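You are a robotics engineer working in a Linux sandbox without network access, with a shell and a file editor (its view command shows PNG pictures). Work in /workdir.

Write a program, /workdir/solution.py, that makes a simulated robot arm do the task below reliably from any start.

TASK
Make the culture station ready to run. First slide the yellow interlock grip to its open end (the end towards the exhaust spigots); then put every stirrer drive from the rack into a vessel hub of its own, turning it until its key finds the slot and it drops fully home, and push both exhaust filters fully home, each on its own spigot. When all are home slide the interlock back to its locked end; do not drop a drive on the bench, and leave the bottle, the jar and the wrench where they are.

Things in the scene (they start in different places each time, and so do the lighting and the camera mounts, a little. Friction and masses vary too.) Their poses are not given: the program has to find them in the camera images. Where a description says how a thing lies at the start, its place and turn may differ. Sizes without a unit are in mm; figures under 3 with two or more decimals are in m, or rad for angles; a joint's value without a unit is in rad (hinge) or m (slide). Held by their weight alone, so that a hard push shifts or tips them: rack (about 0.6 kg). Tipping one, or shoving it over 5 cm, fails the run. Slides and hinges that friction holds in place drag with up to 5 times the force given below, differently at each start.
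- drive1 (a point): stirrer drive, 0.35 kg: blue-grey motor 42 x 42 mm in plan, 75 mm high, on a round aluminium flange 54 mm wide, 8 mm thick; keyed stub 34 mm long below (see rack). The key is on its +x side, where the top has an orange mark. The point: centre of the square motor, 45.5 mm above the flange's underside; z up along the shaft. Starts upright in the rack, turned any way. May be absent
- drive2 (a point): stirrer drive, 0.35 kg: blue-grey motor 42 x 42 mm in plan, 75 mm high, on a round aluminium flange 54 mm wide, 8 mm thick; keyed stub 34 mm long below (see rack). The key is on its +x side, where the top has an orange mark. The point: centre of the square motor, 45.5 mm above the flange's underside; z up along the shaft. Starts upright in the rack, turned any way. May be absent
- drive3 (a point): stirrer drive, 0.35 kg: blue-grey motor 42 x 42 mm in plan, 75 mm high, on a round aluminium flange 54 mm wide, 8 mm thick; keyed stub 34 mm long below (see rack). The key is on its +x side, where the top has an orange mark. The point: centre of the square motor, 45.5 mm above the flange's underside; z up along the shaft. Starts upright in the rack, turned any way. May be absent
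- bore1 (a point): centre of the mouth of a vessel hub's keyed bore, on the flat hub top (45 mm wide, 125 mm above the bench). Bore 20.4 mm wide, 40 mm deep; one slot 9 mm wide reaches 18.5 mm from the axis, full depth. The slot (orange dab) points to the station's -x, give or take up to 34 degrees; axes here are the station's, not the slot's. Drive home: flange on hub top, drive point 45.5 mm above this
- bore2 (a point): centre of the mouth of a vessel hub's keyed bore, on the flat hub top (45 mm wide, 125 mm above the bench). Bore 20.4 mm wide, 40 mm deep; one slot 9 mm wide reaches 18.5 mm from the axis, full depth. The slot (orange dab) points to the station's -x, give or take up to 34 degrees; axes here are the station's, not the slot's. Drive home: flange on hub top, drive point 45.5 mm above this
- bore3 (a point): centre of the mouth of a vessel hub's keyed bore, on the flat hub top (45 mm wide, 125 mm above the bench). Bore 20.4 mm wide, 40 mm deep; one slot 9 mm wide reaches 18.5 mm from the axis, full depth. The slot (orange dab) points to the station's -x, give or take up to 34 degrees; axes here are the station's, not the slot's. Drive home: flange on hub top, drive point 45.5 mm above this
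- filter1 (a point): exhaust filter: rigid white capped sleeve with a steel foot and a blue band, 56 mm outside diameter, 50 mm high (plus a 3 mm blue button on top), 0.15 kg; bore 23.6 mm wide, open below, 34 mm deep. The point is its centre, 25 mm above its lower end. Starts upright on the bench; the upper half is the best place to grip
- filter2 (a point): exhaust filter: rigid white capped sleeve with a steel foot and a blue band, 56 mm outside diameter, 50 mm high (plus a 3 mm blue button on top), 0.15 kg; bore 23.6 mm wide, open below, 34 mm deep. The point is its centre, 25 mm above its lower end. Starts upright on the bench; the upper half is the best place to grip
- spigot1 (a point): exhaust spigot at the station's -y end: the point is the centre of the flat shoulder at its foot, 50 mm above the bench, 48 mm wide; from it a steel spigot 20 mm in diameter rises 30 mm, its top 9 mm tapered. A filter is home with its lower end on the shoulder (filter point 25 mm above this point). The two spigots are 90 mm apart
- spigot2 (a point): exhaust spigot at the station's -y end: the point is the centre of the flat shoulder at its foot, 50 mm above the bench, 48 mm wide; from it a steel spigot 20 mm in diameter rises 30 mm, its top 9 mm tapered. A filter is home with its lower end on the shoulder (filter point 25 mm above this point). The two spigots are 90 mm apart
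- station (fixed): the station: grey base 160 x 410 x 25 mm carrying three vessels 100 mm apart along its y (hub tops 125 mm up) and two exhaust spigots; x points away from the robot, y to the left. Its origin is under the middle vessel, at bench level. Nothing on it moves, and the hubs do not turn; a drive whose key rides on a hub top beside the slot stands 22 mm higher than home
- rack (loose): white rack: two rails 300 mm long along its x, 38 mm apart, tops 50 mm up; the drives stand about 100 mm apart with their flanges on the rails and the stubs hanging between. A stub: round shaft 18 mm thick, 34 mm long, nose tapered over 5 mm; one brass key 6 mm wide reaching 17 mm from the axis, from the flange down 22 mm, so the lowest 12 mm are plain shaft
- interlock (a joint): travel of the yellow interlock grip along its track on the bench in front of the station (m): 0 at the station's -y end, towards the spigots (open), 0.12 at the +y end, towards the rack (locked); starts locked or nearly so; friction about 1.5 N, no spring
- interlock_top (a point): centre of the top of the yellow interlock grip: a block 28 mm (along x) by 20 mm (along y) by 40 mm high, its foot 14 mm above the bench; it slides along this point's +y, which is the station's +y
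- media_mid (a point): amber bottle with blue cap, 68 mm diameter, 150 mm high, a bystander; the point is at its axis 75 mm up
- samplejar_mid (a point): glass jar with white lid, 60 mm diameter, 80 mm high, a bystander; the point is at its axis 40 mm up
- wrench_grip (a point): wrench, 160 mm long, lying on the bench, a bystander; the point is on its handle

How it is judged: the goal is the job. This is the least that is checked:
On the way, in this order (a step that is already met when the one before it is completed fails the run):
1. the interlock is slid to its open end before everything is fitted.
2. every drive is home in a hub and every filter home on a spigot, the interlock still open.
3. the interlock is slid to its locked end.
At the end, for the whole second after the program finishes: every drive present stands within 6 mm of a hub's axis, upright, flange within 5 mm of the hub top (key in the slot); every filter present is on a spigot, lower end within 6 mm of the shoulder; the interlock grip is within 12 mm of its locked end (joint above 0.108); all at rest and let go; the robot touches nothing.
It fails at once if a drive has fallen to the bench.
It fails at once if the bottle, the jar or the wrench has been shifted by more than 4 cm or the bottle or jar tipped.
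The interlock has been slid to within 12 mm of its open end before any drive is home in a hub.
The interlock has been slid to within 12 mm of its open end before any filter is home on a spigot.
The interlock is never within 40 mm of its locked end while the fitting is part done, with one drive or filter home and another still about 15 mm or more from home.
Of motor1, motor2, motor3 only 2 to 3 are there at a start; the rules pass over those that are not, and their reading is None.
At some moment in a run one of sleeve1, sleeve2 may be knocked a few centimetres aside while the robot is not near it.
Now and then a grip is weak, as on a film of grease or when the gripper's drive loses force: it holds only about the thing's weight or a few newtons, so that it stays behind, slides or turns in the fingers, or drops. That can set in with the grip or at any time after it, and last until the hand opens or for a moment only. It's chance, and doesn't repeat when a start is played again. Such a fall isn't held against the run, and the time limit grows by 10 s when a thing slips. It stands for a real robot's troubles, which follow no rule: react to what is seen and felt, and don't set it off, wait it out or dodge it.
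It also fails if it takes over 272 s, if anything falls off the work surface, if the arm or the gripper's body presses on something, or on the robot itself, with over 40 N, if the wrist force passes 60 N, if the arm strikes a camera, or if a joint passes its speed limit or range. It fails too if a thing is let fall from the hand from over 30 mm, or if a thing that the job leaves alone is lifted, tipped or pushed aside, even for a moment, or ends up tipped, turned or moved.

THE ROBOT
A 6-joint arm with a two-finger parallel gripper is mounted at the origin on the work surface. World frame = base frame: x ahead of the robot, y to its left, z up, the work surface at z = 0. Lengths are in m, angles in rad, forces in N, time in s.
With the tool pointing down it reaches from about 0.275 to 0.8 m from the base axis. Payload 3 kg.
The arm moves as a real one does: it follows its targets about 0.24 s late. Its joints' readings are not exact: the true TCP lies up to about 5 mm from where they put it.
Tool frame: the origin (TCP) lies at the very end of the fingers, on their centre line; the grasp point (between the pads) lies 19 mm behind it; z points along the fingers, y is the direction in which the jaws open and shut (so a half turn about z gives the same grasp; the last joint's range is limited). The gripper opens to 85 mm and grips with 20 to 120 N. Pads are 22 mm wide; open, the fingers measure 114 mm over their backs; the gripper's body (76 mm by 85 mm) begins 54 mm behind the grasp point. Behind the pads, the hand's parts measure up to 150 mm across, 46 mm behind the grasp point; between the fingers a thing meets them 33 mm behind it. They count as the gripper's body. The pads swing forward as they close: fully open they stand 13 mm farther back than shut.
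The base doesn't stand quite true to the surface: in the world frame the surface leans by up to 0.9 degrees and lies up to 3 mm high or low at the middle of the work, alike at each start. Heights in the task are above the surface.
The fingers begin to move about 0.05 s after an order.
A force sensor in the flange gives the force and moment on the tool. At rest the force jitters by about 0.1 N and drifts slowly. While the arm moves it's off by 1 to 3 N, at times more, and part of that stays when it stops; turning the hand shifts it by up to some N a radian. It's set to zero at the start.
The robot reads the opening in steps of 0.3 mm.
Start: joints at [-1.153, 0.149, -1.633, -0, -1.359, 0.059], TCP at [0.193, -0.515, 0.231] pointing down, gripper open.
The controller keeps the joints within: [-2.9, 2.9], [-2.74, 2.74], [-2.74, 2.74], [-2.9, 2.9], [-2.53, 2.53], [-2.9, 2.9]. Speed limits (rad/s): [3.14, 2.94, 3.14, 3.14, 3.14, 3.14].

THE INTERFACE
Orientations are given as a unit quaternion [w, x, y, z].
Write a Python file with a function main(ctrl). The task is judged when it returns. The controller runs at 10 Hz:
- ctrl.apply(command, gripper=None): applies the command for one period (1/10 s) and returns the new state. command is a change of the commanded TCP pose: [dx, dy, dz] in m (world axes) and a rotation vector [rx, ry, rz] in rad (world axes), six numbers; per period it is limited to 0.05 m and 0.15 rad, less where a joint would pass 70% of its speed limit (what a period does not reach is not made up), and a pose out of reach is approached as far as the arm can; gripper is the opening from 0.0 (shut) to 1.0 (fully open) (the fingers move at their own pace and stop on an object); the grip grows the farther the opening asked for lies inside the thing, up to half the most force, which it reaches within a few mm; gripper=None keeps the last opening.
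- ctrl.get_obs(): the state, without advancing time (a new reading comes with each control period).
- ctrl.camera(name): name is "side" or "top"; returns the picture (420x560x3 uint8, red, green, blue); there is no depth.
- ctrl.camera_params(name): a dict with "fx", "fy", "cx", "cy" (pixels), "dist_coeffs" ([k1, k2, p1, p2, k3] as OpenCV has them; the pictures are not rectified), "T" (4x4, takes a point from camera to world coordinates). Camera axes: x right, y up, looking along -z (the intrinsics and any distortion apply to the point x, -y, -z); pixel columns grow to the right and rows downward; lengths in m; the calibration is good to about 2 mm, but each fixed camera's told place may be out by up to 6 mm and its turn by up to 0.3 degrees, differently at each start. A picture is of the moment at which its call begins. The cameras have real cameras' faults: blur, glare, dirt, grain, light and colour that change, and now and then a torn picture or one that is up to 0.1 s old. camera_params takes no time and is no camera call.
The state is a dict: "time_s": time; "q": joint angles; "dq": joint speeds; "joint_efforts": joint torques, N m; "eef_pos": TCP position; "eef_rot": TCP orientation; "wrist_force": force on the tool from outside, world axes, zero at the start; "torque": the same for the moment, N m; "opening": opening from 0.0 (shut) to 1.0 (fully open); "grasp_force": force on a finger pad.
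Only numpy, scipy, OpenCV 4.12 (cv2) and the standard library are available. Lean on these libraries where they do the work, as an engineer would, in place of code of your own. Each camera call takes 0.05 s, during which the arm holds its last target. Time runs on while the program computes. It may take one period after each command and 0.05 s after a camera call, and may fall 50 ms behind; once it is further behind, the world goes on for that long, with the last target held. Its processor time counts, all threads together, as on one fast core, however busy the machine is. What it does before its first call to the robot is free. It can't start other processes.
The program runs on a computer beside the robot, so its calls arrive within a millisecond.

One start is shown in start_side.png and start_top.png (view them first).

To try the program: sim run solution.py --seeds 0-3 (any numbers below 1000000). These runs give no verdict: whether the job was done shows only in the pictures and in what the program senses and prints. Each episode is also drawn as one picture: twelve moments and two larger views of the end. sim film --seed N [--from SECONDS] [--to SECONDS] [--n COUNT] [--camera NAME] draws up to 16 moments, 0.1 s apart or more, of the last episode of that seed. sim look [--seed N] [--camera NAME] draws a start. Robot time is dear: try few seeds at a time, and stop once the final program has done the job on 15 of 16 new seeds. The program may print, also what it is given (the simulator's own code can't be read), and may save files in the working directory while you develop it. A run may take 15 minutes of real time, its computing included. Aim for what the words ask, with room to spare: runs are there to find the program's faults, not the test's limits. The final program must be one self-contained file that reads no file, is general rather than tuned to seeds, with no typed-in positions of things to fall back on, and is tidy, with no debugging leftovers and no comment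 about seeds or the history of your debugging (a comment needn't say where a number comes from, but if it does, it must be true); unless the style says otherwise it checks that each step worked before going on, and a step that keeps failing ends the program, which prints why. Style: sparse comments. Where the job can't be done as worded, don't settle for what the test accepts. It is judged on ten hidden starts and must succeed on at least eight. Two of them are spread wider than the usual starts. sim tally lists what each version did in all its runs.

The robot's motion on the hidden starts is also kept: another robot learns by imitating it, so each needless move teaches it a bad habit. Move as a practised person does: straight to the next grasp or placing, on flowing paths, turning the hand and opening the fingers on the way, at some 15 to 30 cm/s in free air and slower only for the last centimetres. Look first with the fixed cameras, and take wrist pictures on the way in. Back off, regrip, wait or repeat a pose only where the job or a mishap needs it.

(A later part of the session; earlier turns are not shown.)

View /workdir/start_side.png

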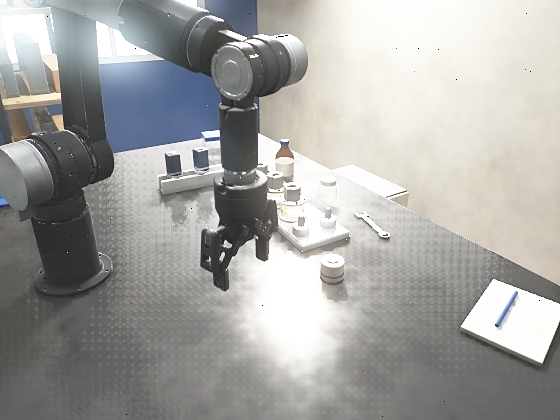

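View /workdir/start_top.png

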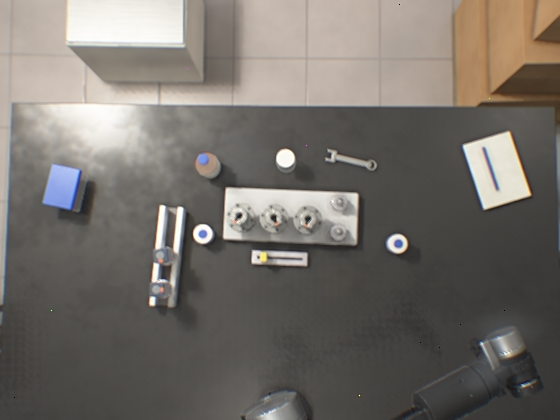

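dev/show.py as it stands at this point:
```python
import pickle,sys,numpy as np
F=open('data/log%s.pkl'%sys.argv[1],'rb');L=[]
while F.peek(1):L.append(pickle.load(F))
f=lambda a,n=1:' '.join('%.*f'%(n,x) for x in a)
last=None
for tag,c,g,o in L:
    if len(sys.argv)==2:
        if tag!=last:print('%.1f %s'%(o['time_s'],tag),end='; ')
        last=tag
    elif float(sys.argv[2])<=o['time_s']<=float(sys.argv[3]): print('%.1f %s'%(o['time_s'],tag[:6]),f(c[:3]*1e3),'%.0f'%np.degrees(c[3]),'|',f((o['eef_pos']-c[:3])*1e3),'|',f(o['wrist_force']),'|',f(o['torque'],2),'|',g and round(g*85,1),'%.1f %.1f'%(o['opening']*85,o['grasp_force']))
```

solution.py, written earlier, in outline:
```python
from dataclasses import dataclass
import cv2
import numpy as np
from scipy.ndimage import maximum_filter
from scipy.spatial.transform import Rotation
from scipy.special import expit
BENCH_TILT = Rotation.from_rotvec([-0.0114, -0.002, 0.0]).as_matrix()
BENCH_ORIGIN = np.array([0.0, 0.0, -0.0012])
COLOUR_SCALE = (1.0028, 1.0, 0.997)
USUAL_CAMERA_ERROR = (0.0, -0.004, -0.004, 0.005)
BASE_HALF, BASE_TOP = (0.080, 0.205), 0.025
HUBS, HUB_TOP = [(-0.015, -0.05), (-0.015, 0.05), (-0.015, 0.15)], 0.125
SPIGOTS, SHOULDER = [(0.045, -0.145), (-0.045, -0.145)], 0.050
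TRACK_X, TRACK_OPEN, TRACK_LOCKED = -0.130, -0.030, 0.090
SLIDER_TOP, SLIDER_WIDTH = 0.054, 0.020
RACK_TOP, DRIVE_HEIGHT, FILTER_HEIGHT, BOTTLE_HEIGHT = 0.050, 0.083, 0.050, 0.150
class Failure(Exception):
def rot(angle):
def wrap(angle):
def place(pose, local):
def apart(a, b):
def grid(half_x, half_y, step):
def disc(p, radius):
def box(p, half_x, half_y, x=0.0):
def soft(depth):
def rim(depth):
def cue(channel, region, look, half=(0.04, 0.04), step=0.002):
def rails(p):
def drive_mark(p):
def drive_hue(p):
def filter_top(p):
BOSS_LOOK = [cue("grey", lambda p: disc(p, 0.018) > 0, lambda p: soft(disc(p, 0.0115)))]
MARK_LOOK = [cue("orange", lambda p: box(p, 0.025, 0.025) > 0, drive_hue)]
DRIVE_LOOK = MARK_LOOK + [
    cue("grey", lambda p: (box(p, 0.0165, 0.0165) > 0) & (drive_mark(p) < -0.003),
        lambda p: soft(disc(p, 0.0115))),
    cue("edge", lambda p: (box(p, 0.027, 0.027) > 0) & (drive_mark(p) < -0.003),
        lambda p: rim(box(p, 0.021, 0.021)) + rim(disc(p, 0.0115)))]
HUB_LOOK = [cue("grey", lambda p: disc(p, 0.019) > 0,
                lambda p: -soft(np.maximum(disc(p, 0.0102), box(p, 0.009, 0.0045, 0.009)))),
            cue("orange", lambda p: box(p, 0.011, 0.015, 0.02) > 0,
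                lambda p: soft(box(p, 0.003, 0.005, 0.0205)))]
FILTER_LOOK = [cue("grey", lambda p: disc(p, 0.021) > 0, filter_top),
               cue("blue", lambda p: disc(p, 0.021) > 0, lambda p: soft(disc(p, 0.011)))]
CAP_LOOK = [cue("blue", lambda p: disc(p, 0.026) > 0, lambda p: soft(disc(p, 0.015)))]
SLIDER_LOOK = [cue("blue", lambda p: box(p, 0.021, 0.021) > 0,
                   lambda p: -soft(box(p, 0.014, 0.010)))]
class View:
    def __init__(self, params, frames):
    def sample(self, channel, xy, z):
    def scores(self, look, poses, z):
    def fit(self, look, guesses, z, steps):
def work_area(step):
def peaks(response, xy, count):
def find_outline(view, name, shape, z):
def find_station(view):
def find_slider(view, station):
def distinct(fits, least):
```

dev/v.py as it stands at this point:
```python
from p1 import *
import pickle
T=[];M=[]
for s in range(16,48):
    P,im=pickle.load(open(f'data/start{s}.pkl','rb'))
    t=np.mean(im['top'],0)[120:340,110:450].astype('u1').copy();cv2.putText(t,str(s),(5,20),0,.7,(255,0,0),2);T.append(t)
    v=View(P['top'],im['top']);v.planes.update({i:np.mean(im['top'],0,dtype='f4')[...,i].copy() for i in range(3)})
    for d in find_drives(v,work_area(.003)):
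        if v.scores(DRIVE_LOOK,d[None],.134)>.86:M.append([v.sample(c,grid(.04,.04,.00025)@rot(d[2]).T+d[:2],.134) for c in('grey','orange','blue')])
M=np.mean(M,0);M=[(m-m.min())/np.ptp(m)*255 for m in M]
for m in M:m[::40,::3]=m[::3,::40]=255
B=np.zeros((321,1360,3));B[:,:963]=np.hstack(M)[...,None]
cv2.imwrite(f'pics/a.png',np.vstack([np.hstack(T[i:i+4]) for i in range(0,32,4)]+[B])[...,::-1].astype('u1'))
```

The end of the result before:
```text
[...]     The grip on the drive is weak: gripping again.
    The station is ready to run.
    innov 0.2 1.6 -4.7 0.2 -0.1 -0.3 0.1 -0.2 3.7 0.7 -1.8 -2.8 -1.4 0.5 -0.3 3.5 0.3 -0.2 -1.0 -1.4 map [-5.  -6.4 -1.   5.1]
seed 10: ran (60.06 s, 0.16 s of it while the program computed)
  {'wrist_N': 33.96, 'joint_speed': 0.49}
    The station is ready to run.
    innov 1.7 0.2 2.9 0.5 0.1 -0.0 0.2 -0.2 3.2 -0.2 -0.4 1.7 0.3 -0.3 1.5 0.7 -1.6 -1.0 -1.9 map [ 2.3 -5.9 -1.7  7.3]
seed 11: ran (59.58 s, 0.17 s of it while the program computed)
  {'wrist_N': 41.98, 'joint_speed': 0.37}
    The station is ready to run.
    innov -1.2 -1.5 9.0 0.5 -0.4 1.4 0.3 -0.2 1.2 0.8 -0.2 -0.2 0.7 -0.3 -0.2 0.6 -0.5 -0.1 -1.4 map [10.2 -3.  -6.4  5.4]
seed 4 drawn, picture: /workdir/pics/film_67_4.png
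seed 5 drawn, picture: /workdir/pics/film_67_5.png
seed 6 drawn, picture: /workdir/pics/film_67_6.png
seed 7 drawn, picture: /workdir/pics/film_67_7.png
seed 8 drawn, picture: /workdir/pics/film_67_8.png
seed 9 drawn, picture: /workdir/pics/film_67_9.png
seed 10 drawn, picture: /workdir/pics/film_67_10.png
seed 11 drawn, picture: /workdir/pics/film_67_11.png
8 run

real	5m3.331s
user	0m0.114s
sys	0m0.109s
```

```bash
cd /workdir; cat > dev/peaks.py <<'E'
import pickle,sys,numpy as np,itertools
for s in sys.argv[1:]:
    F=open('data/log%s.pkl'%s,'rb');L=[]
    while F.peek(1):L.append(pickle.load(F))
    out=[]
    for k,g in itertools.groupby(L,lambda l:np.linalg.norm(l[3]['wrist_force'])>24):
        if k:
            l=max(g,key=lambda l:np.linalg.norm(l[3]['wrist_force']));out.append('%.1f %s %.0f'%(l[3]['time_s'],l[0],np.linalg.norm(l[3]['wrist_force'])))
    print(s,'; '.join(out))
E
python3 dev/peaks.py 4 5 6 7 8 9 10 11; python3 dev/show.py 8 13.6 17; echo; python3 dev/show.py 9 38.7 40;echo; python3 dev/show.py 6; echo; python3 dev/show.py 6 35.3 38.6
```

View /workdir/pics/film_67_9.png

```text
4 20.8 carry 39
5 20.4 carry 35; 29.1 carry 33; 41.8 lower 32
6 13.0 carry 43; 21.7 pinch 37
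7 12.2 carry 34; 20.3 pinch 38; 29.3 pinch 24
8 12.3 carry 32; 15.2 carry 31; 16.4 settle 61
9 21.0 carry 34; 39.1 pinch 36
10 20.5 carry 34; 29.3 carry 27; 38.9 pinch 27; 47.7 carry 24
11 19.8 pinch 43; 28.8 carry 27
13.6 settle 341.9 -374.7 21.0 -87 | 1.2 -1.2 2.3 | -0.3 1.7 1.4 | 0.03 -0.08 0.04 | 52.0 55.3 6.5
13.7 settle 341.9 -374.7 21.0 -87 | 1.2 -1.2 1.9 | -1.0 1.9 0.7 | 0.01 -0.03 0.03 | 52.0 55.6 6.2
13.8 settle 341.9 -374.7 21.0 -87 | 1.2 -1.2 1.7 | -1.1 2.2 0.9 | 0.01 -0.00 0.03 | 52.0 55.6 6.2
13.9 settle 341.9 -374.7 21.0 -87 | 1.2 -1.2 1.6 | -1.2 2.0 0.9 | 0.00 0.02 0.02 | 52.0 55.6 6.2
14.0 settle 341.9 -374.7 21.0 -87 | 1.2 -1.2 1.6 | -0.9 2.2 1.0 | 0.00 0.05 0.03 | 52.0 55.6 6.2
14.1 releas 341.9 -374.7 21.0 -87 | 1.3 -1.2 1.6 | -1.0 2.1 0.5 | 0.01 0.00 0.04 | 70.0 61.2 0.0
14.2 releas 341.9 -374.7 21.0 -87 | 1.1 -1.1 1.4 | -0.7 1.9 0.0 | 0.03 0.00 0.05 | 70.0 70.1 0.0
14.3 pinch 341.9 -374.7 21.0 -87 | 0.5 -0.5 0.8 | -0.5 1.8 0.3 | 0.02 0.00 0.02 | 66.0 66.2 0.0
14.4 pinch 341.9 -374.7 21.0 -87 | 0.2 -0.3 0.6 | -0.2 1.2 0.0 | 0.01 -0.00 0.02 | 62.0 62.2 0.0
14.5 pinch 341.9 -374.7 21.0 -87 | 0.3 -0.3 0.6 | -0.2 1.6 0.1 | 0.00 0.01 0.00 | 61.0 60.9 0.0
14.6 pinch 341.9 -374.7 21.0 -87 | 0.2 -0.3 0.6 | -0.1 1.5 0.1 | 0.01 -0.00 0.01 | 60.0 60.2 0.0
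14.7 pinch 341.9 -374.7 21.0 -87 | 0.2 -0.2 0.6 | -0.1 1.3 -0.0 | -0.01 0.01 0.01 | 59.0 59.1 0.0
14.8 pinch 341.9 -374.7 21.0 -87 | 0.2 -0.2 0.6 | -0.2 1.5 0.1 | 0.00 -0.01 0.02 | 58.0 58.1 0.0
14.9 pinch 341.9 -374.7 21.0 -87 | 0.2 -0.2 0.6 | 0.3 1.4 0.2 | 0.03 -0.09 0.00 | 57.0 57.1 0.2
15.0 pinch 341.9 -374.7 21.0 -87 | 0.2 -0.3 0.6 | -0.3 1.3 0.2 | 0.01 -0.00 0.01 | 56.0 56.1 0.0
15.1 pinch 341.9 -374.7 21.0 -87 | 0.3 -0.4 0.8 | -1.3 3.5 30.1 | 0.31 0.06 0.04 | 52.0 54.3 58.7
15.2 carry 341.9 -374.7 22.7 -87 | 0.3 -0.4 -0.9 | -1.6 3.3 30.8 | 0.30 0.14 0.03 | 52.0 54.3 58.7
15.3 carry 341.9 -374.7 29.7 -87 | 0.2 -0.2 -8.1 | -0.4 0.8 -0.4 | -0.04 -0.07 0.03 | 52.0 54.1 65.2
15.4 carry 344.0 -374.2 43.6 -87 | -2.1 -0.5 -22.0 | -0.2 0.9 -0.6 | -0.05 -0.09 0.03 | 52.0 55.6 4.6
15.5 put_ba 341.9 -374.7 31.6 -87 | -2.4 2.2 -6.2 | -1.2 1.6 0.1 | 0.01 -0.03 0.02 | 52.0 55.6 3.3
15.6 put_ba 341.9 -374.7 31.6 -87 | -2.5 2.2 -1.5 | -0.8 2.0 0.4 | -0.01 0.00 0.03 | 52.0 55.6 3.0
15.7 put_ba 341.9 -374.7 31.3 -87 | -1.8 1.6 -0.0 | -0.6 1.3 -1.5 | -0.00 -0.00 0.02 | 52.0 53.6 63.1
15.8 put_ba 341.9 -374.7 30.1 -87 | -1.8 1.6 1.2 | -0.6 1.4 -1.9 | -0.01 -0.01 0.03 | 52.0 53.6 63.4
15.9 put_ba 341.9 -374.7 27.8 -87 | -1.9 1.6 3.5 | -0.6 1.5 -1.8 | -0.01 -0.00 0.01 | 52.0 53.6 63.4
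16.0 put_ba 341.9 -374.7 24.8 -87 | -0.9 0.7 6.6 | -0.8 1.3 -2.1 | -0.00 0.01 0.03 | 52.0 53.6 63.4
16.1 put_ba 341.9 -374.7 22.5 -87 | 0.7 -0.8 8.9 | -2.6 0.9 6.7 | -0.08 0.58 0.03 | 52.0 53.6 64.2
16.2 put_ba 341.9 -374.7 21.3 -87 | 1.5 -1.7 9.8 | -5.7 5.6 35.7 | 0.69 1.61 -0.04 | 52.0 53.6 67.0
16.3 put_ba 341.9 -374.7 21.0 -87 | 2.6 -2.8 10.0 | -7.7 7.4 52.4 | 0.93 2.28 -0.03 | 52.0 53.6 68.7
16.4 settle 341.9 -374.7 21.0 -87 | 3.4 -3.5 9.9 | -9.1 9.0 60.0 | 1.04 2.60 -0.04 | 52.0 53.6 69.5

38.8 pinch 508.4 316.3 92.0 -103 | 0.6 -0.3 2.2 | -0.8 -1.7 -0.2 | 0.01 0.00 -0.01 | 55.2 55.6 0.0
38.9 pinch 508.4 316.3 92.0 -103 | 0.5 -0.2 1.6 | -0.5 -1.0 -0.1 | 0.03 -0.04 -0.02 | 51.2 51.5 0.1
39.0 pinch 514.0 315.0 92.0 -103 | -5.1 1.2 1.5 | -3.2 -1.6 19.5 | -0.14 0.51 -0.04 | 47.8 48.5 29.8
39.1 pinch 514.0 315.0 92.0 -103 | -4.9 1.2 1.5 | -7.6 -4.7 35.1 | -0.71 1.51 -0.10 | 46.8 48.0 47.7
39.2 pinch 514.0 315.0 92.0 -103 | -3.9 1.9 1.6 | -7.3 -5.5 34.1 | -0.82 1.51 -0.03 | 45.8 48.0 47.5
39.3 pinch 514.0 315.0 92.0 -103 | -3.1 2.5 1.6 | -7.2 -5.7 34.0 | -0.84 1.55 -0.03 | 44.8 48.0 47.3
39.4 pinch 514.0 315.0 92.0 -103 | -2.7 2.7 1.5 | -7.1 -5.7 34.2 | -0.85 1.57 -0.02 | 43.8 48.0 47.3
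39.5 pinch 514.0 315.0 92.0 -103 | -2.6 2.9 1.6 | -7.4 -5.7 34.4 | -0.85 1.58 -0.02 | 42.8 48.0 47.3
39.6 pinch 514.0 315.0 92.0 -103 | -2.5 2.9 1.5 | -7.5 -5.5 34.2 | -0.85 1.56 -0.02 | 41.8 48.0 47.3
39.7 pinch 514.0 315.0 92.0 -103 | -2.5 3.0 1.5 | -7.7 -6.1 34.4 | -0.87 1.60 -0.02 | 38.0 48.0 47.3
39.8 grasp 514.0 315.0 92.0 -103 | -2.5 2.9 1.5 | -7.9 -6.0 34.3 | -0.89 1.63 -0.03 | 38.0 48.0 47.3
39.9 releas 514.0 315.0 92.0 -103 | -2.7 2.9 0.8 | -0.7 -1.0 -0.0 | 0.03 -0.04 -0.00 | 62.0 53.8 0.0
40.0 releas 514.0 315.0 92.0 -103 | -3.2 2.5 -0.9 | -1.0 -1.4 -0.3 | 0.01 -0.03 -0.02 | 62.0 61.9 0.0

0.6 slide_interlock; 3.5 settle; 3.8 pinch; 5.1 slide_interlock; 7.4 reach_for; 9.9 settle; 10.1 pinch; 13.0 carry; 15.3 insert; 15.4 lower; 17.3 release; 17.5 reach_for; 20.3 settle; 20.6 pinch; 21.8 carry; 24.6 insert; 24.7 lower; 26.5 release; 26.7 reach_for; 29.9 settle; 30.1 pinch; 31.3 carry; 34.3 insert; 34.4 lower; 36.4 release; 36.6 reach_for; 39.5 settle; 39.7 pinch; 40.7 carry; 43.4 insert; 43.5 lower; 45.4 release; 45.6 reach_for; 48.1 settle; 48.3 pinch; 49.2 carry; 51.4 insert; 51.5 lower; 53.4 release; 53.6 slide_interlock; 55.9 settle; 56.2 pinch; 56.6 slide_interlock; 58.9 run; 59.6 settle; 
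35.3 lower 611.5 -104.8 177.0 -71 | 0.3 -0.2 7.5 | -0.7 0.3 -3.2 | 0.04 0.01 -0.00 | 41.6 41.6 18.0
35.4 lower 611.5 -104.8 174.0 -71 | 0.2 -0.5 7.4 | 0.2 0.5 -3.5 | 0.04 -0.01 -0.02 | 41.6 41.6 18.0
35.5 lower 611.5 -104.8 171.0 -71 | 0.2 -0.4 7.4 | -0.4 -0.0 -3.7 | 0.02 0.00 0.01 | 41.6 41.6 18.0
35.6 lower 611.5 -104.8 168.6 -71 | 0.2 -0.4 6.8 | -0.4 -0.8 -2.9 | 0.00 0.02 0.03 | 41.6 41.6 18.0
35.7 lower 611.5 -104.8 167.6 -71 | 0.1 -0.3 4.9 | 0.2 -0.0 -2.8 | 0.02 0.01 -0.02 | 41.6 41.6 18.0
35.8 lower 611.5 -104.8 166.9 -71 | 0.1 -0.3 3.4 | -0.5 -0.4 -3.1 | 0.02 0.02 -0.00 | 41.6 41.6 18.0
35.9 lower 611.5 -104.8 166.2 -71 | 0.1 -0.3 2.7 | -0.4 -0.1 -3.5 | 0.02 0.03 -0.01 | 41.6 41.6 18.0
36.0 lower 611.5 -104.8 165.5 -71 | 0.1 -0.3 2.4 | -0.7 0.6 -3.5 | 0.03 0.02 -0.02 | 41.6 41.6 18.0
36.1 lower 611.5 -104.8 164.8 -71 | 0.2 -0.3 2.4 | -0.7 0.5 -3.1 | 0.01 0.05 -0.00 | 41.6 41.6 18.0
36.2 lower 611.5 -104.8 164.1 -71 | 0.2 -0.3 2.6 | -1.6 0.3 4.2 | 0.07 0.19 -0.01 | 41.6 41.6 18.5
36.3 lower 611.4 -104.8 165.2 -71 | 0.6 -0.3 1.5 | -1.8 0.5 3.1 | 0.11 0.23 0.01 | 41.6 41.6 18.5
36.4 releas 611.4 -104.8 165.2 -71 | 0.8 -0.3 1.2 | -0.3 0.2 0.5 | 0.02 0.02 0.01 | 56.0 47.5 0.0
36.5 releas 611.4 -104.8 165.2 -71 | 0.3 -0.7 0.7 | -0.3 -0.1 0.1 | 0.02 0.02 -0.01 | 56.0 55.8 0.0
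36.6 reach_ 611.4 -104.8 166.9 -71 | 0.2 -1.1 -1.0 | 0.0 0.1 -0.3 | 0.02 -0.01 0.01 | 56.0 56.1 0.0
36.7 reach_ 611.4 -104.8 173.8 -71 | 0.2 -1.1 -7.8 | -0.1 0.2 -0.1 | 0.02 0.01 0.01 | 56.0 56.1 0.0
36.8 reach_ 611.4 -104.8 187.4 -71 | -0.1 -1.0 -21.4 | 0.5 -0.1 -0.2 | -0.01 -0.04 0.00 | 56.0 56.1 0.0
36.9 reach_ 611.4 -104.8 206.1 -71 | -3.2 -0.7 -38.1 | -1.4 0.7 -1.5 | 0.02 0.02 -0.01 | 56.0 56.1 0.0
37.0 reach_ 610.9 -102.6 224.9 -71 | -2.2 -3.2 -44.9 | -0.6 -0.0 -0.3 | 0.02 -0.02 -0.01 | 56.0 56.1 0.0
37.1 reach_ 608.8 -93.7 238.5 -71 | 1.6 -12.5 -39.1 | -0.5 -1.0 0.8 | -0.01 -0.00 0.02 | 56.0 56.1 0.0
37.2 reach_ 604.5 -75.8 245.3 -72 | 5.7 -29.1 -27.2 | -0.1 -1.4 0.1 | -0.07 -0.02 0.02 | 56.0 56.1 0.0
37.3 reach_ 598.7 -51.3 247.0 -72 | 9.7 -44.4 -15.1 | -0.0 -1.6 0.2 | -0.07 -0.01 0.02 | 56.0 56.1 0.0
37.4 reach_ 592.3 -24.5 247.0 -73 | 15.2 -54.5 -3.8 | 0.9 -1.9 1.0 | -0.03 -0.01 0.03 | 56.0 56.1 0.0
37.5 reach_ 585.9 2.2 247.0 -74 | 18.1 -59.7 2.3 | -0.5 -0.3 -0.0 | -0.02 0.00 0.01 | 59.6 59.4 0.0
37.6 reach_ 579.5 29.0 247.0 -75 | 18.6 -61.9 4.0 | -0.1 -0.5 0.8 | -0.01 0.02 0.02 | 59.6 59.6 0.0
37.7 reach_ 573.2 55.7 247.0 -75 | 18.5 -62.7 4.7 | 0.7 -0.4 0.2 | -0.01 0.00 0.02 | 59.6 59.6 0.0
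37.8 reach_ 566.8 82.5 247.0 -76 | 18.2 -63.1 5.1 | 0.7 -0.8 -0.6 | 0.00 -0.02 0.01 | 59.6 59.6 0.0
37.9 reach_ 560.4 109.3 247.0 -77 | 17.9 -63.3 5.4 | 0.0 0.2 -0.1 | -0.02 -0.02 0.01 | 59.6 59.6 0.0
38.0 reach_ 554.0 136.0 247.0 -77 | 17.6 -63.4 5.5 | -0.6 0.1 0.4 | -0.01 -0.02 0.03 | 59.6 59.6 0.0
38.1 reach_ 547.6 162.8 247.0 -78 | 17.5 -63.5 5.6 | -0.6 1.1 -0.4 | 0.00 -0.03 -0.01 | 59.6 59.6 0.0
38.2 reach_ 541.3 189.5 247.0 -79 | 17.6 -63.5 5.7 | 0.3 0.1 0.2 | -0.01 0.01 0.02 | 59.6 59.6 0.0
38.3 reach_ 534.9 216.3 245.4 -79 | 17.2 -63.7 7.6 | 0.5 -0.8 0.5 | 0.02 -0.01 0.00 | 59.6 59.6 0.0
38.4 reach_ 528.5 243.1 238.9 -80 | 15.5 -64.4 14.2 | -0.4 -1.5 2.3 | 0.02 0.04 0.02 | 59.6 59.6 0.0
38.5 reach_ 522.1 269.8 226.0 -81 | 14.5 -65.1 24.8 | -0.3 -0.6 0.3 | -0.01 0.02 0.03 | 59.6 59.6 0.0
```

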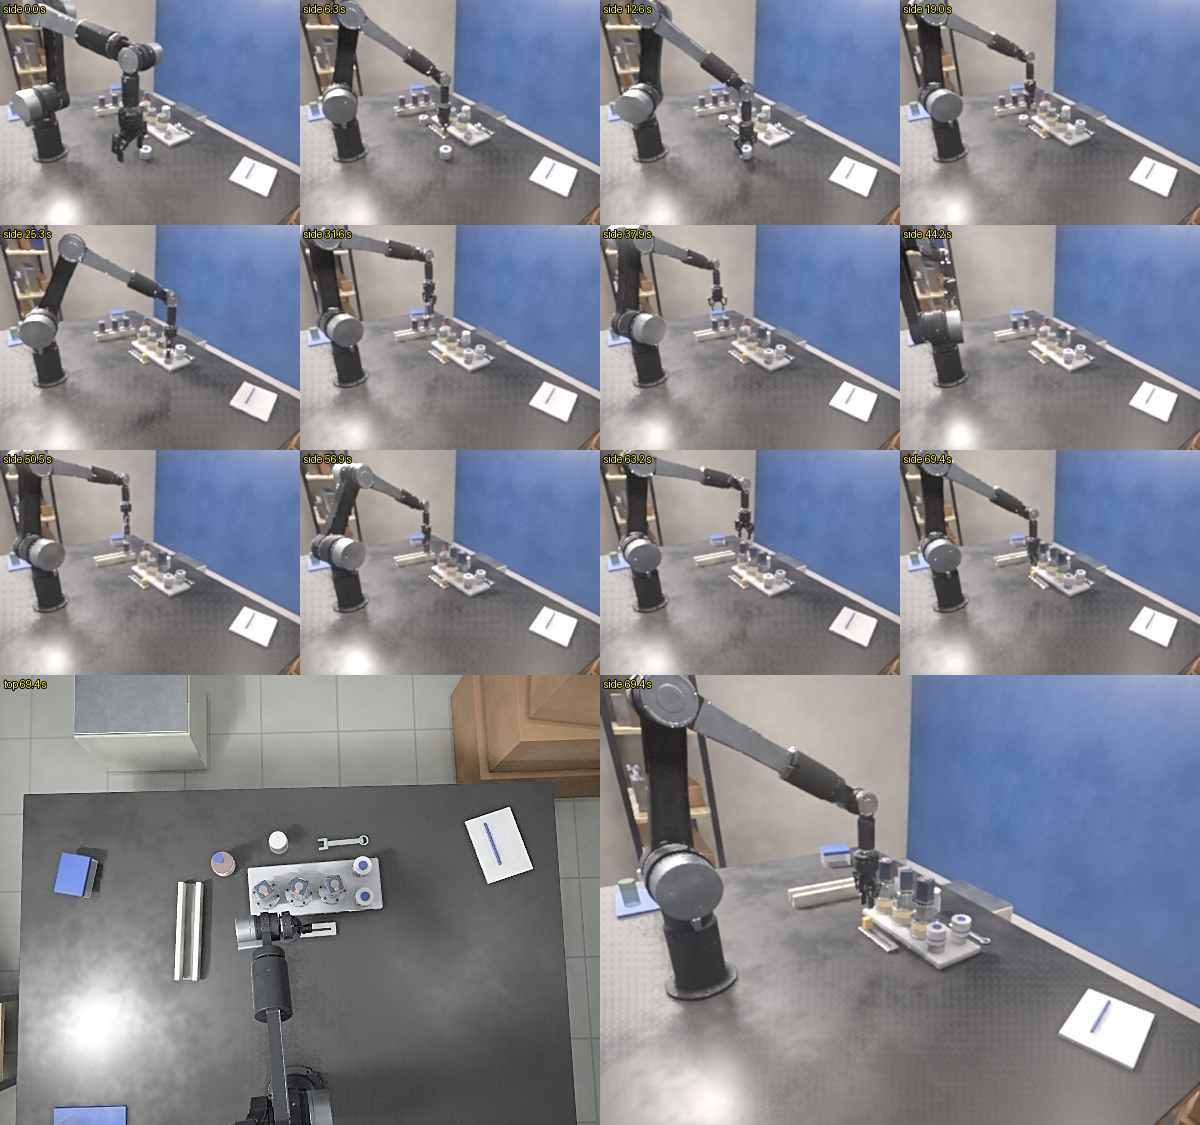

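```bash
cd /workdir; cat > dev/t3.py <<'E'
import sys;sys.path.insert(0,'.')
from solution import *
import pickle,itertools
def ld(n):
    F=open(n,'rb');L=[]
    while F.peek(1):L.append(pickle.load(F))
    return L
if __name__=='__main__':
  for s in range(4,12):
    L=ld(f'data/log{s}.pkl');out=[]
    for k,g in itertools.groupby(L,lambda l:l[0].replace('settle','reach_for')):
        g=list(g)
        if k=='carry' and len(g)>8:
            f=[l[3]['grasp_force'] for l in g[4:]];out.append('%.1f/%.1f:%.0f-%.0f'%(g[0][3]['opening']*85,g[-1][3]['opening']*85,min(f),max(f)))
        if k=='reach_for' and len(g)>15:
            e=g[-1][1];h=.037 if e[2]>.05 else .022
            i=max(i for i,l in enumerate(g) if l[3]['eef_pos'][2]>e[2]+h);out.append('[%.1f]'%(1e3*np.linalg.norm(g[i][3]['eef_pos'][:2]-e[:2])))
    print(s,*out)
  T=[]
  V=[]
  for s in (5,9):
    C=ld(f'data/cam{s}.pkl');V.append((s,C[0]['top'],[c[2] for c in C[1:9]]))
  for s in (9,18,32,37,13,0,11,40,45,2,17):
    p,im=pickle.load(open(f'data/start{s}.pkl','rb'));V.append((s,p['top'],im['top']))
  for s,p,im in V:
    v=View(p,im);v.planes.update({i:np.mean(im,0,dtype='f4')[...,i].copy() for i in range(3)})
    r=find_outline(v,'rack',rails,.05)
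    for x in(-.1,0,.1):
        d=find_drive(v,place(r,(x,0)),.05)
        if d is None:continue
        t=np.dstack([v.sample(c,grid(.04,.04,.0005)@rot(d[2]).T+d[:2],.134) for c in range(3)])
        t=(((t-t.min())/np.ptp(t))**1.5*255).astype('u1');t[38:123:3,[38,122]]=(0,255,0);t[[38,122],38:123:3]=(0,255,0)
        cv2.putText(t,'%d '%s+' '.join('%d'%(100*v.scores([c],d[None],.134)[0]) for c in DRIVE_LOOK),(2,12),0,.45,(255,0,0),1);T.append(t)
  T+=[T[0]*0]*9
  cv2.imwrite('pics/a.png',np.vstack([np.hstack(T[i:i+9]) for i in range(0,36,9)])[...,::-1])
E
python3 dev/t3.py; python3 dev/show.py 5 41.4 46.5
```

View /workdir/pics/a.png

```text
4 [4.4] 54.1/54.1:63-63 [4.9] 54.3/54.1:63-63 [6.6] 41.6/41.4:60-60 [5.5] 41.4/41.1:61-61 [5.6] 41.4/41.4:47-70
5 [5.7] 54.1/54.1:63-63 [5.4] 54.3/54.1:63-63 [9.0] 42.1/42.1:59-59 [4.0] 42.6/42.6:58-59
6 [5.9] 54.3/54.1:63-63 [4.1] 54.3/54.1:63-63 [7.0] 41.1/41.1:61-61 [4.5] 41.4/41.4:60-60 [5.5] 41.1/41.1:61-61
7 [7.9] 54.3/54.1:63-63 [5.9] 54.3/54.1:63-63 [8.2] 41.4/41.1:61-61 [3.9] 41.6/41.4:60-60
8 [7.6]
9 [7.0] 54.1/54.1:63-63 [6.2] 54.3/54.1:63-63 [7.3] 42.1/41.9:59-59 [6.5] [9.1] 41.1/41.1:61-61 [5.1] 41.6/41.6:60-61
10 [9.0] 54.1/54.1:63-63 [2.9] 54.3/54.1:63-63 [7.5] 42.9/42.6:59-59 [3.3] 41.4/41.4:60-60 [6.1] 42.1/41.9:59-59
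11 [4.6] 54.1/54.1:63-63 [5.8] 54.3/54.1:63-63 [6.8] 41.4/41.1:61-61 [3.0] 41.1/41.1:61-61 [8.3] 41.1/41.1:61-61
41.5 lower 568.9 158.7 186.0 144 | 0.0 -0.1 7.2 | 2.8 -3.2 -2.8 | -0.24 -0.16 0.12 | 41.7 42.6 58.5
41.6 lower 568.9 158.7 183.0 144 | 0.2 -0.5 7.3 | 3.2 -4.3 -3.1 | -0.21 -0.18 0.12 | 41.7 42.6 58.5
41.7 lower 568.9 158.7 180.0 144 | 1.0 -0.6 9.4 | 1.0 -5.9 18.3 | -0.58 0.53 0.16 | 41.7 42.6 59.4
41.8 lower 568.8 158.6 187.9 144 | 1.7 -0.6 1.0 | -0.8 -7.3 31.2 | -0.95 1.11 0.18 | 41.7 42.6 59.3
41.9 press 568.7 158.5 188.1 144 | 1.9 -0.5 0.7 | -1.3 -7.2 28.4 | -0.84 1.15 0.18 | 41.7 42.6 59.2
42.0 press 568.5 158.4 188.3 144 | 2.1 -0.3 0.5 | -1.4 -6.8 28.1 | -0.83 1.14 0.18 | 41.7 42.6 59.2
42.1 press 568.4 158.2 188.5 144 | 2.3 -0.2 0.3 | -1.2 -7.1 28.0 | -0.81 1.13 0.16 | 41.7 42.6 59.2
42.2 press 568.2 158.1 188.7 144 | 2.4 -0.0 0.1 | -1.2 -7.1 28.1 | -0.84 1.12 0.17 | 41.7 42.6 59.2
42.3 press 568.0 158.0 188.9 144 | 2.6 0.1 -0.1 | -0.7 -7.1 28.1 | -0.80 1.11 0.18 | 41.7 42.6 59.1
42.4 press 567.9 157.8 189.1 144 | 2.7 0.2 -0.3 | -1.0 -7.2 28.1 | -0.82 1.11 0.17 | 41.7 42.6 59.1
42.5 press 567.8 157.7 189.3 145 | 2.9 0.3 -0.5 | -1.0 -6.5 28.0 | -0.77 1.08 0.17 | 41.7 42.6 59.1
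42.6 press 567.6 157.6 189.5 147 | 3.0 0.5 -0.7 | -1.1 -5.8 28.0 | -0.54 0.98 0.12 | 41.7 42.6 59.2
42.7 press 567.5 157.5 189.7 148 | 3.2 0.7 -0.9 | -0.4 -3.9 27.5 | -0.14 0.86 0.10 | 41.7 42.6 59.5
42.8 press 567.3 157.5 189.9 149 | 3.4 0.7 -1.1 | 0.5 -2.4 26.3 | 0.34 0.66 0.10 | 41.7 42.6 59.9
42.9 press 567.2 157.5 190.1 150 | 3.4 0.6 -1.3 | 0.8 -1.5 24.2 | 0.58 0.54 0.04 | 41.7 42.6 60.4
43.0 press 567.2 157.6 190.3 151 | 2.4 -0.2 -3.1 | 1.9 -3.1 -5.3 | -0.23 -0.09 0.12 | 41.7 42.6 58.5
43.1 seek_s 567.2 157.6 190.3 151 | 1.3 -0.8 -3.7 | 2.9 -3.4 -3.3 | -0.24 -0.17 0.10 | 41.7 42.6 58.5
43.2 lower 567.2 157.6 188.3 151 | 0.9 -1.0 -1.4 | 3.7 -3.1 -3.8 | -0.00 -0.43 0.10 | 41.7 42.6 58.4
43.3 lower 567.2 157.6 186.3 151 | 0.9 -1.0 1.7 | 3.9 -3.5 -3.0 | -0.12 -0.39 0.12 | 41.7 42.6 58.4
43.4 lower 567.2 157.6 184.3 151 | 0.6 -1.1 3.9 | 5.4 -1.1 -2.7 | 0.43 -0.78 0.12 | 41.7 42.6 58.4
43.5 lower 567.3 157.8 182.3 151 | -0.1 -1.3 5.2 | 7.8 2.3 -1.5 | 1.27 -1.44 0.15 | 41.7 42.6 58.2
43.6 lower 567.5 158.0 180.3 151 | -0.3 -1.4 6.3 | 7.0 0.1 -1.8 | 0.64 -1.24 0.14 | 41.7 42.6 58.1
43.7 lower 567.6 158.2 178.3 151 | -0.4 -1.6 7.2 | 6.8 -1.8 -2.4 | 0.31 -1.07 0.11 | 41.7 42.6 58.2
43.8 lower 567.8 158.3 176.3 151 | -0.4 -1.6 8.1 | 4.9 -2.6 -2.5 | 0.04 -0.70 0.11 | 41.7 42.6 58.3
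43.9 lower 567.9 158.3 174.3 151 | -0.2 -1.6 8.8 | 3.1 -3.2 -2.2 | -0.13 -0.35 0.09 | 41.7 42.6 58.4
44.0 lower 567.9 158.3 172.3 151 | -0.3 -1.0 7.7 | 3.9 -3.5 -2.6 | -0.17 -0.27 0.12 | 41.7 42.6 58.4
44.1 lower 567.9 158.3 170.3 151 | -0.2 -0.9 6.2 | 3.4 -4.0 -2.7 | -0.23 -0.24 0.09 | 41.7 42.6 58.4
44.2 lower 567.9 158.3 168.3 151 | -0.2 -0.8 5.5 | 2.7 -4.0 -2.8 | -0.24 -0.22 0.10 | 41.7 42.6 58.4
44.3 lower 567.9 158.3 167.5 151 | -0.1 -0.8 4.0 | 3.4 -4.2 -2.1 | -0.25 -0.21 0.13 | 41.7 42.6 58.4
44.4 lower 567.9 158.3 166.8 151 | 0.0 -0.7 3.0 | 2.9 -3.9 -2.7 | -0.25 -0.20 0.11 | 41.7 42.6 58.4
44.5 lower 567.9 158.3 166.1 151 | 0.1 -0.6 2.5 | 2.9 -4.0 -2.5 | -0.26 -0.19 0.10 | 41.7 42.6 58.4
44.6 lower 567.9 158.3 165.4 151 | 0.2 -0.6 2.8 | 1.1 -4.0 6.2 | -0.35 0.09 0.09 | 41.7 42.6 59.0
44.7 lower 567.8 158.3 166.7 151 | 0.7 -0.4 1.5 | 1.4 -4.2 4.8 | -0.45 0.07 0.07 | 41.7 42.6 59.2
44.8 releas 567.8 158.3 166.7 151 | 0.8 -0.4 1.0 | 3.5 -4.4 0.5 | -0.25 -0.20 0.11 | 56.0 48.5 0.0
44.9 releas 567.8 158.3 166.7 151 | 0.3 -0.6 -0.0 | 2.9 -3.7 0.3 | -0.23 -0.18 0.11 | 56.0 56.1 0.0
45.0 slide_ 567.8 158.3 168.4 151 | 0.2 -0.6 -1.8 | 2.7 -3.9 0.2 | -0.22 -0.18 0.10 | 60.0 59.6 0.0
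45.1 slide_ 567.8 158.3 175.1 151 | 0.2 -0.6 -8.5 | 2.9 -3.6 0.3 | -0.22 -0.18 0.11 | 60.0 59.9 0.0
45.2 slide_ 567.8 158.3 188.4 151 | -0.2 -0.7 -21.9 | 3.2 -3.7 0.4 | -0.23 -0.22 0.12 | 60.0 59.9 0.0
45.3 slide_ 567.8 158.3 206.8 151 | -3.1 -1.8 -37.7 | 2.8 -3.5 -2.1 | -0.18 -0.19 0.12 | 60.0 59.9 0.0
45.4 slide_ 567.3 157.6 225.2 151 | -1.6 -0.9 -42.9 | 4.6 -4.6 0.3 | -0.22 -0.22 0.12 | 60.0 59.9 0.0
45.5 slide_ 565.4 154.8 238.6 148 | 2.1 2.2 -37.2 | 4.6 -3.6 0.8 | -0.23 -0.20 0.10 | 60.0 59.9 0.0
45.6 slide_ 561.5 149.3 245.3 143 | 5.7 7.9 -26.1 | 3.6 -3.0 -0.1 | -0.18 -0.22 0.12 | 60.0 59.9 0.0
45.7 slide_ 556.1 141.6 247.0 137 | 8.9 14.4 -14.6 | 3.1 -5.0 0.9 | -0.23 -0.21 0.13 | 60.0 59.9 0.0
45.8 slide_ 550.2 133.3 247.0 129 | 12.3 19.0 -5.0 | 2.9 -4.1 -0.1 | -0.22 -0.16 0.12 | 60.0 59.9 0.0
45.9 slide_ 544.4 125.0 247.0 122 | 16.0 21.6 2.2 | 3.8 -3.6 1.6 | -0.21 -0.18 0.14 | 60.0 59.9 0.0
46.0 slide_ 538.5 116.6 247.0 115 | 16.4 22.3 4.2 | 2.6 -2.9 -0.2 | -0.20 -0.17 0.14 | 60.0 59.9 0.0
46.1 slide_ 532.7 108.3 247.0 107 | 16.2 22.4 4.8 | 1.7 -3.2 0.9 | -0.22 -0.13 0.13 | 60.0 59.9 0.0
46.2 slide_ 526.8 99.9 247.0 100 | 15.9 22.3 5.2 | 2.8 -3.8 0.0 | -0.26 -0.14 0.16 | 60.0 59.9 0.0
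46.3 slide_ 520.9 91.6 247.0 93 | 15.4 22.1 5.3 | 2.0 -4.1 0.1 | -0.22 -0.12 0.16 | 60.0 59.9 0.0
46.4 slide_ 515.1 83.3 247.0 85 | 14.9 22.0 5.4 | 0.9 -5.0 0.8 | -0.26 -0.09 0.18 | 60.0 59.9 0.0
46.5 slide_ 509.2 74.9 247.0 78 | 14.5 21.8 5.4 | 1.7 -3.7 1.0 | -0.27 -0.06 0.15 | 60.0 59.9 0.0
```

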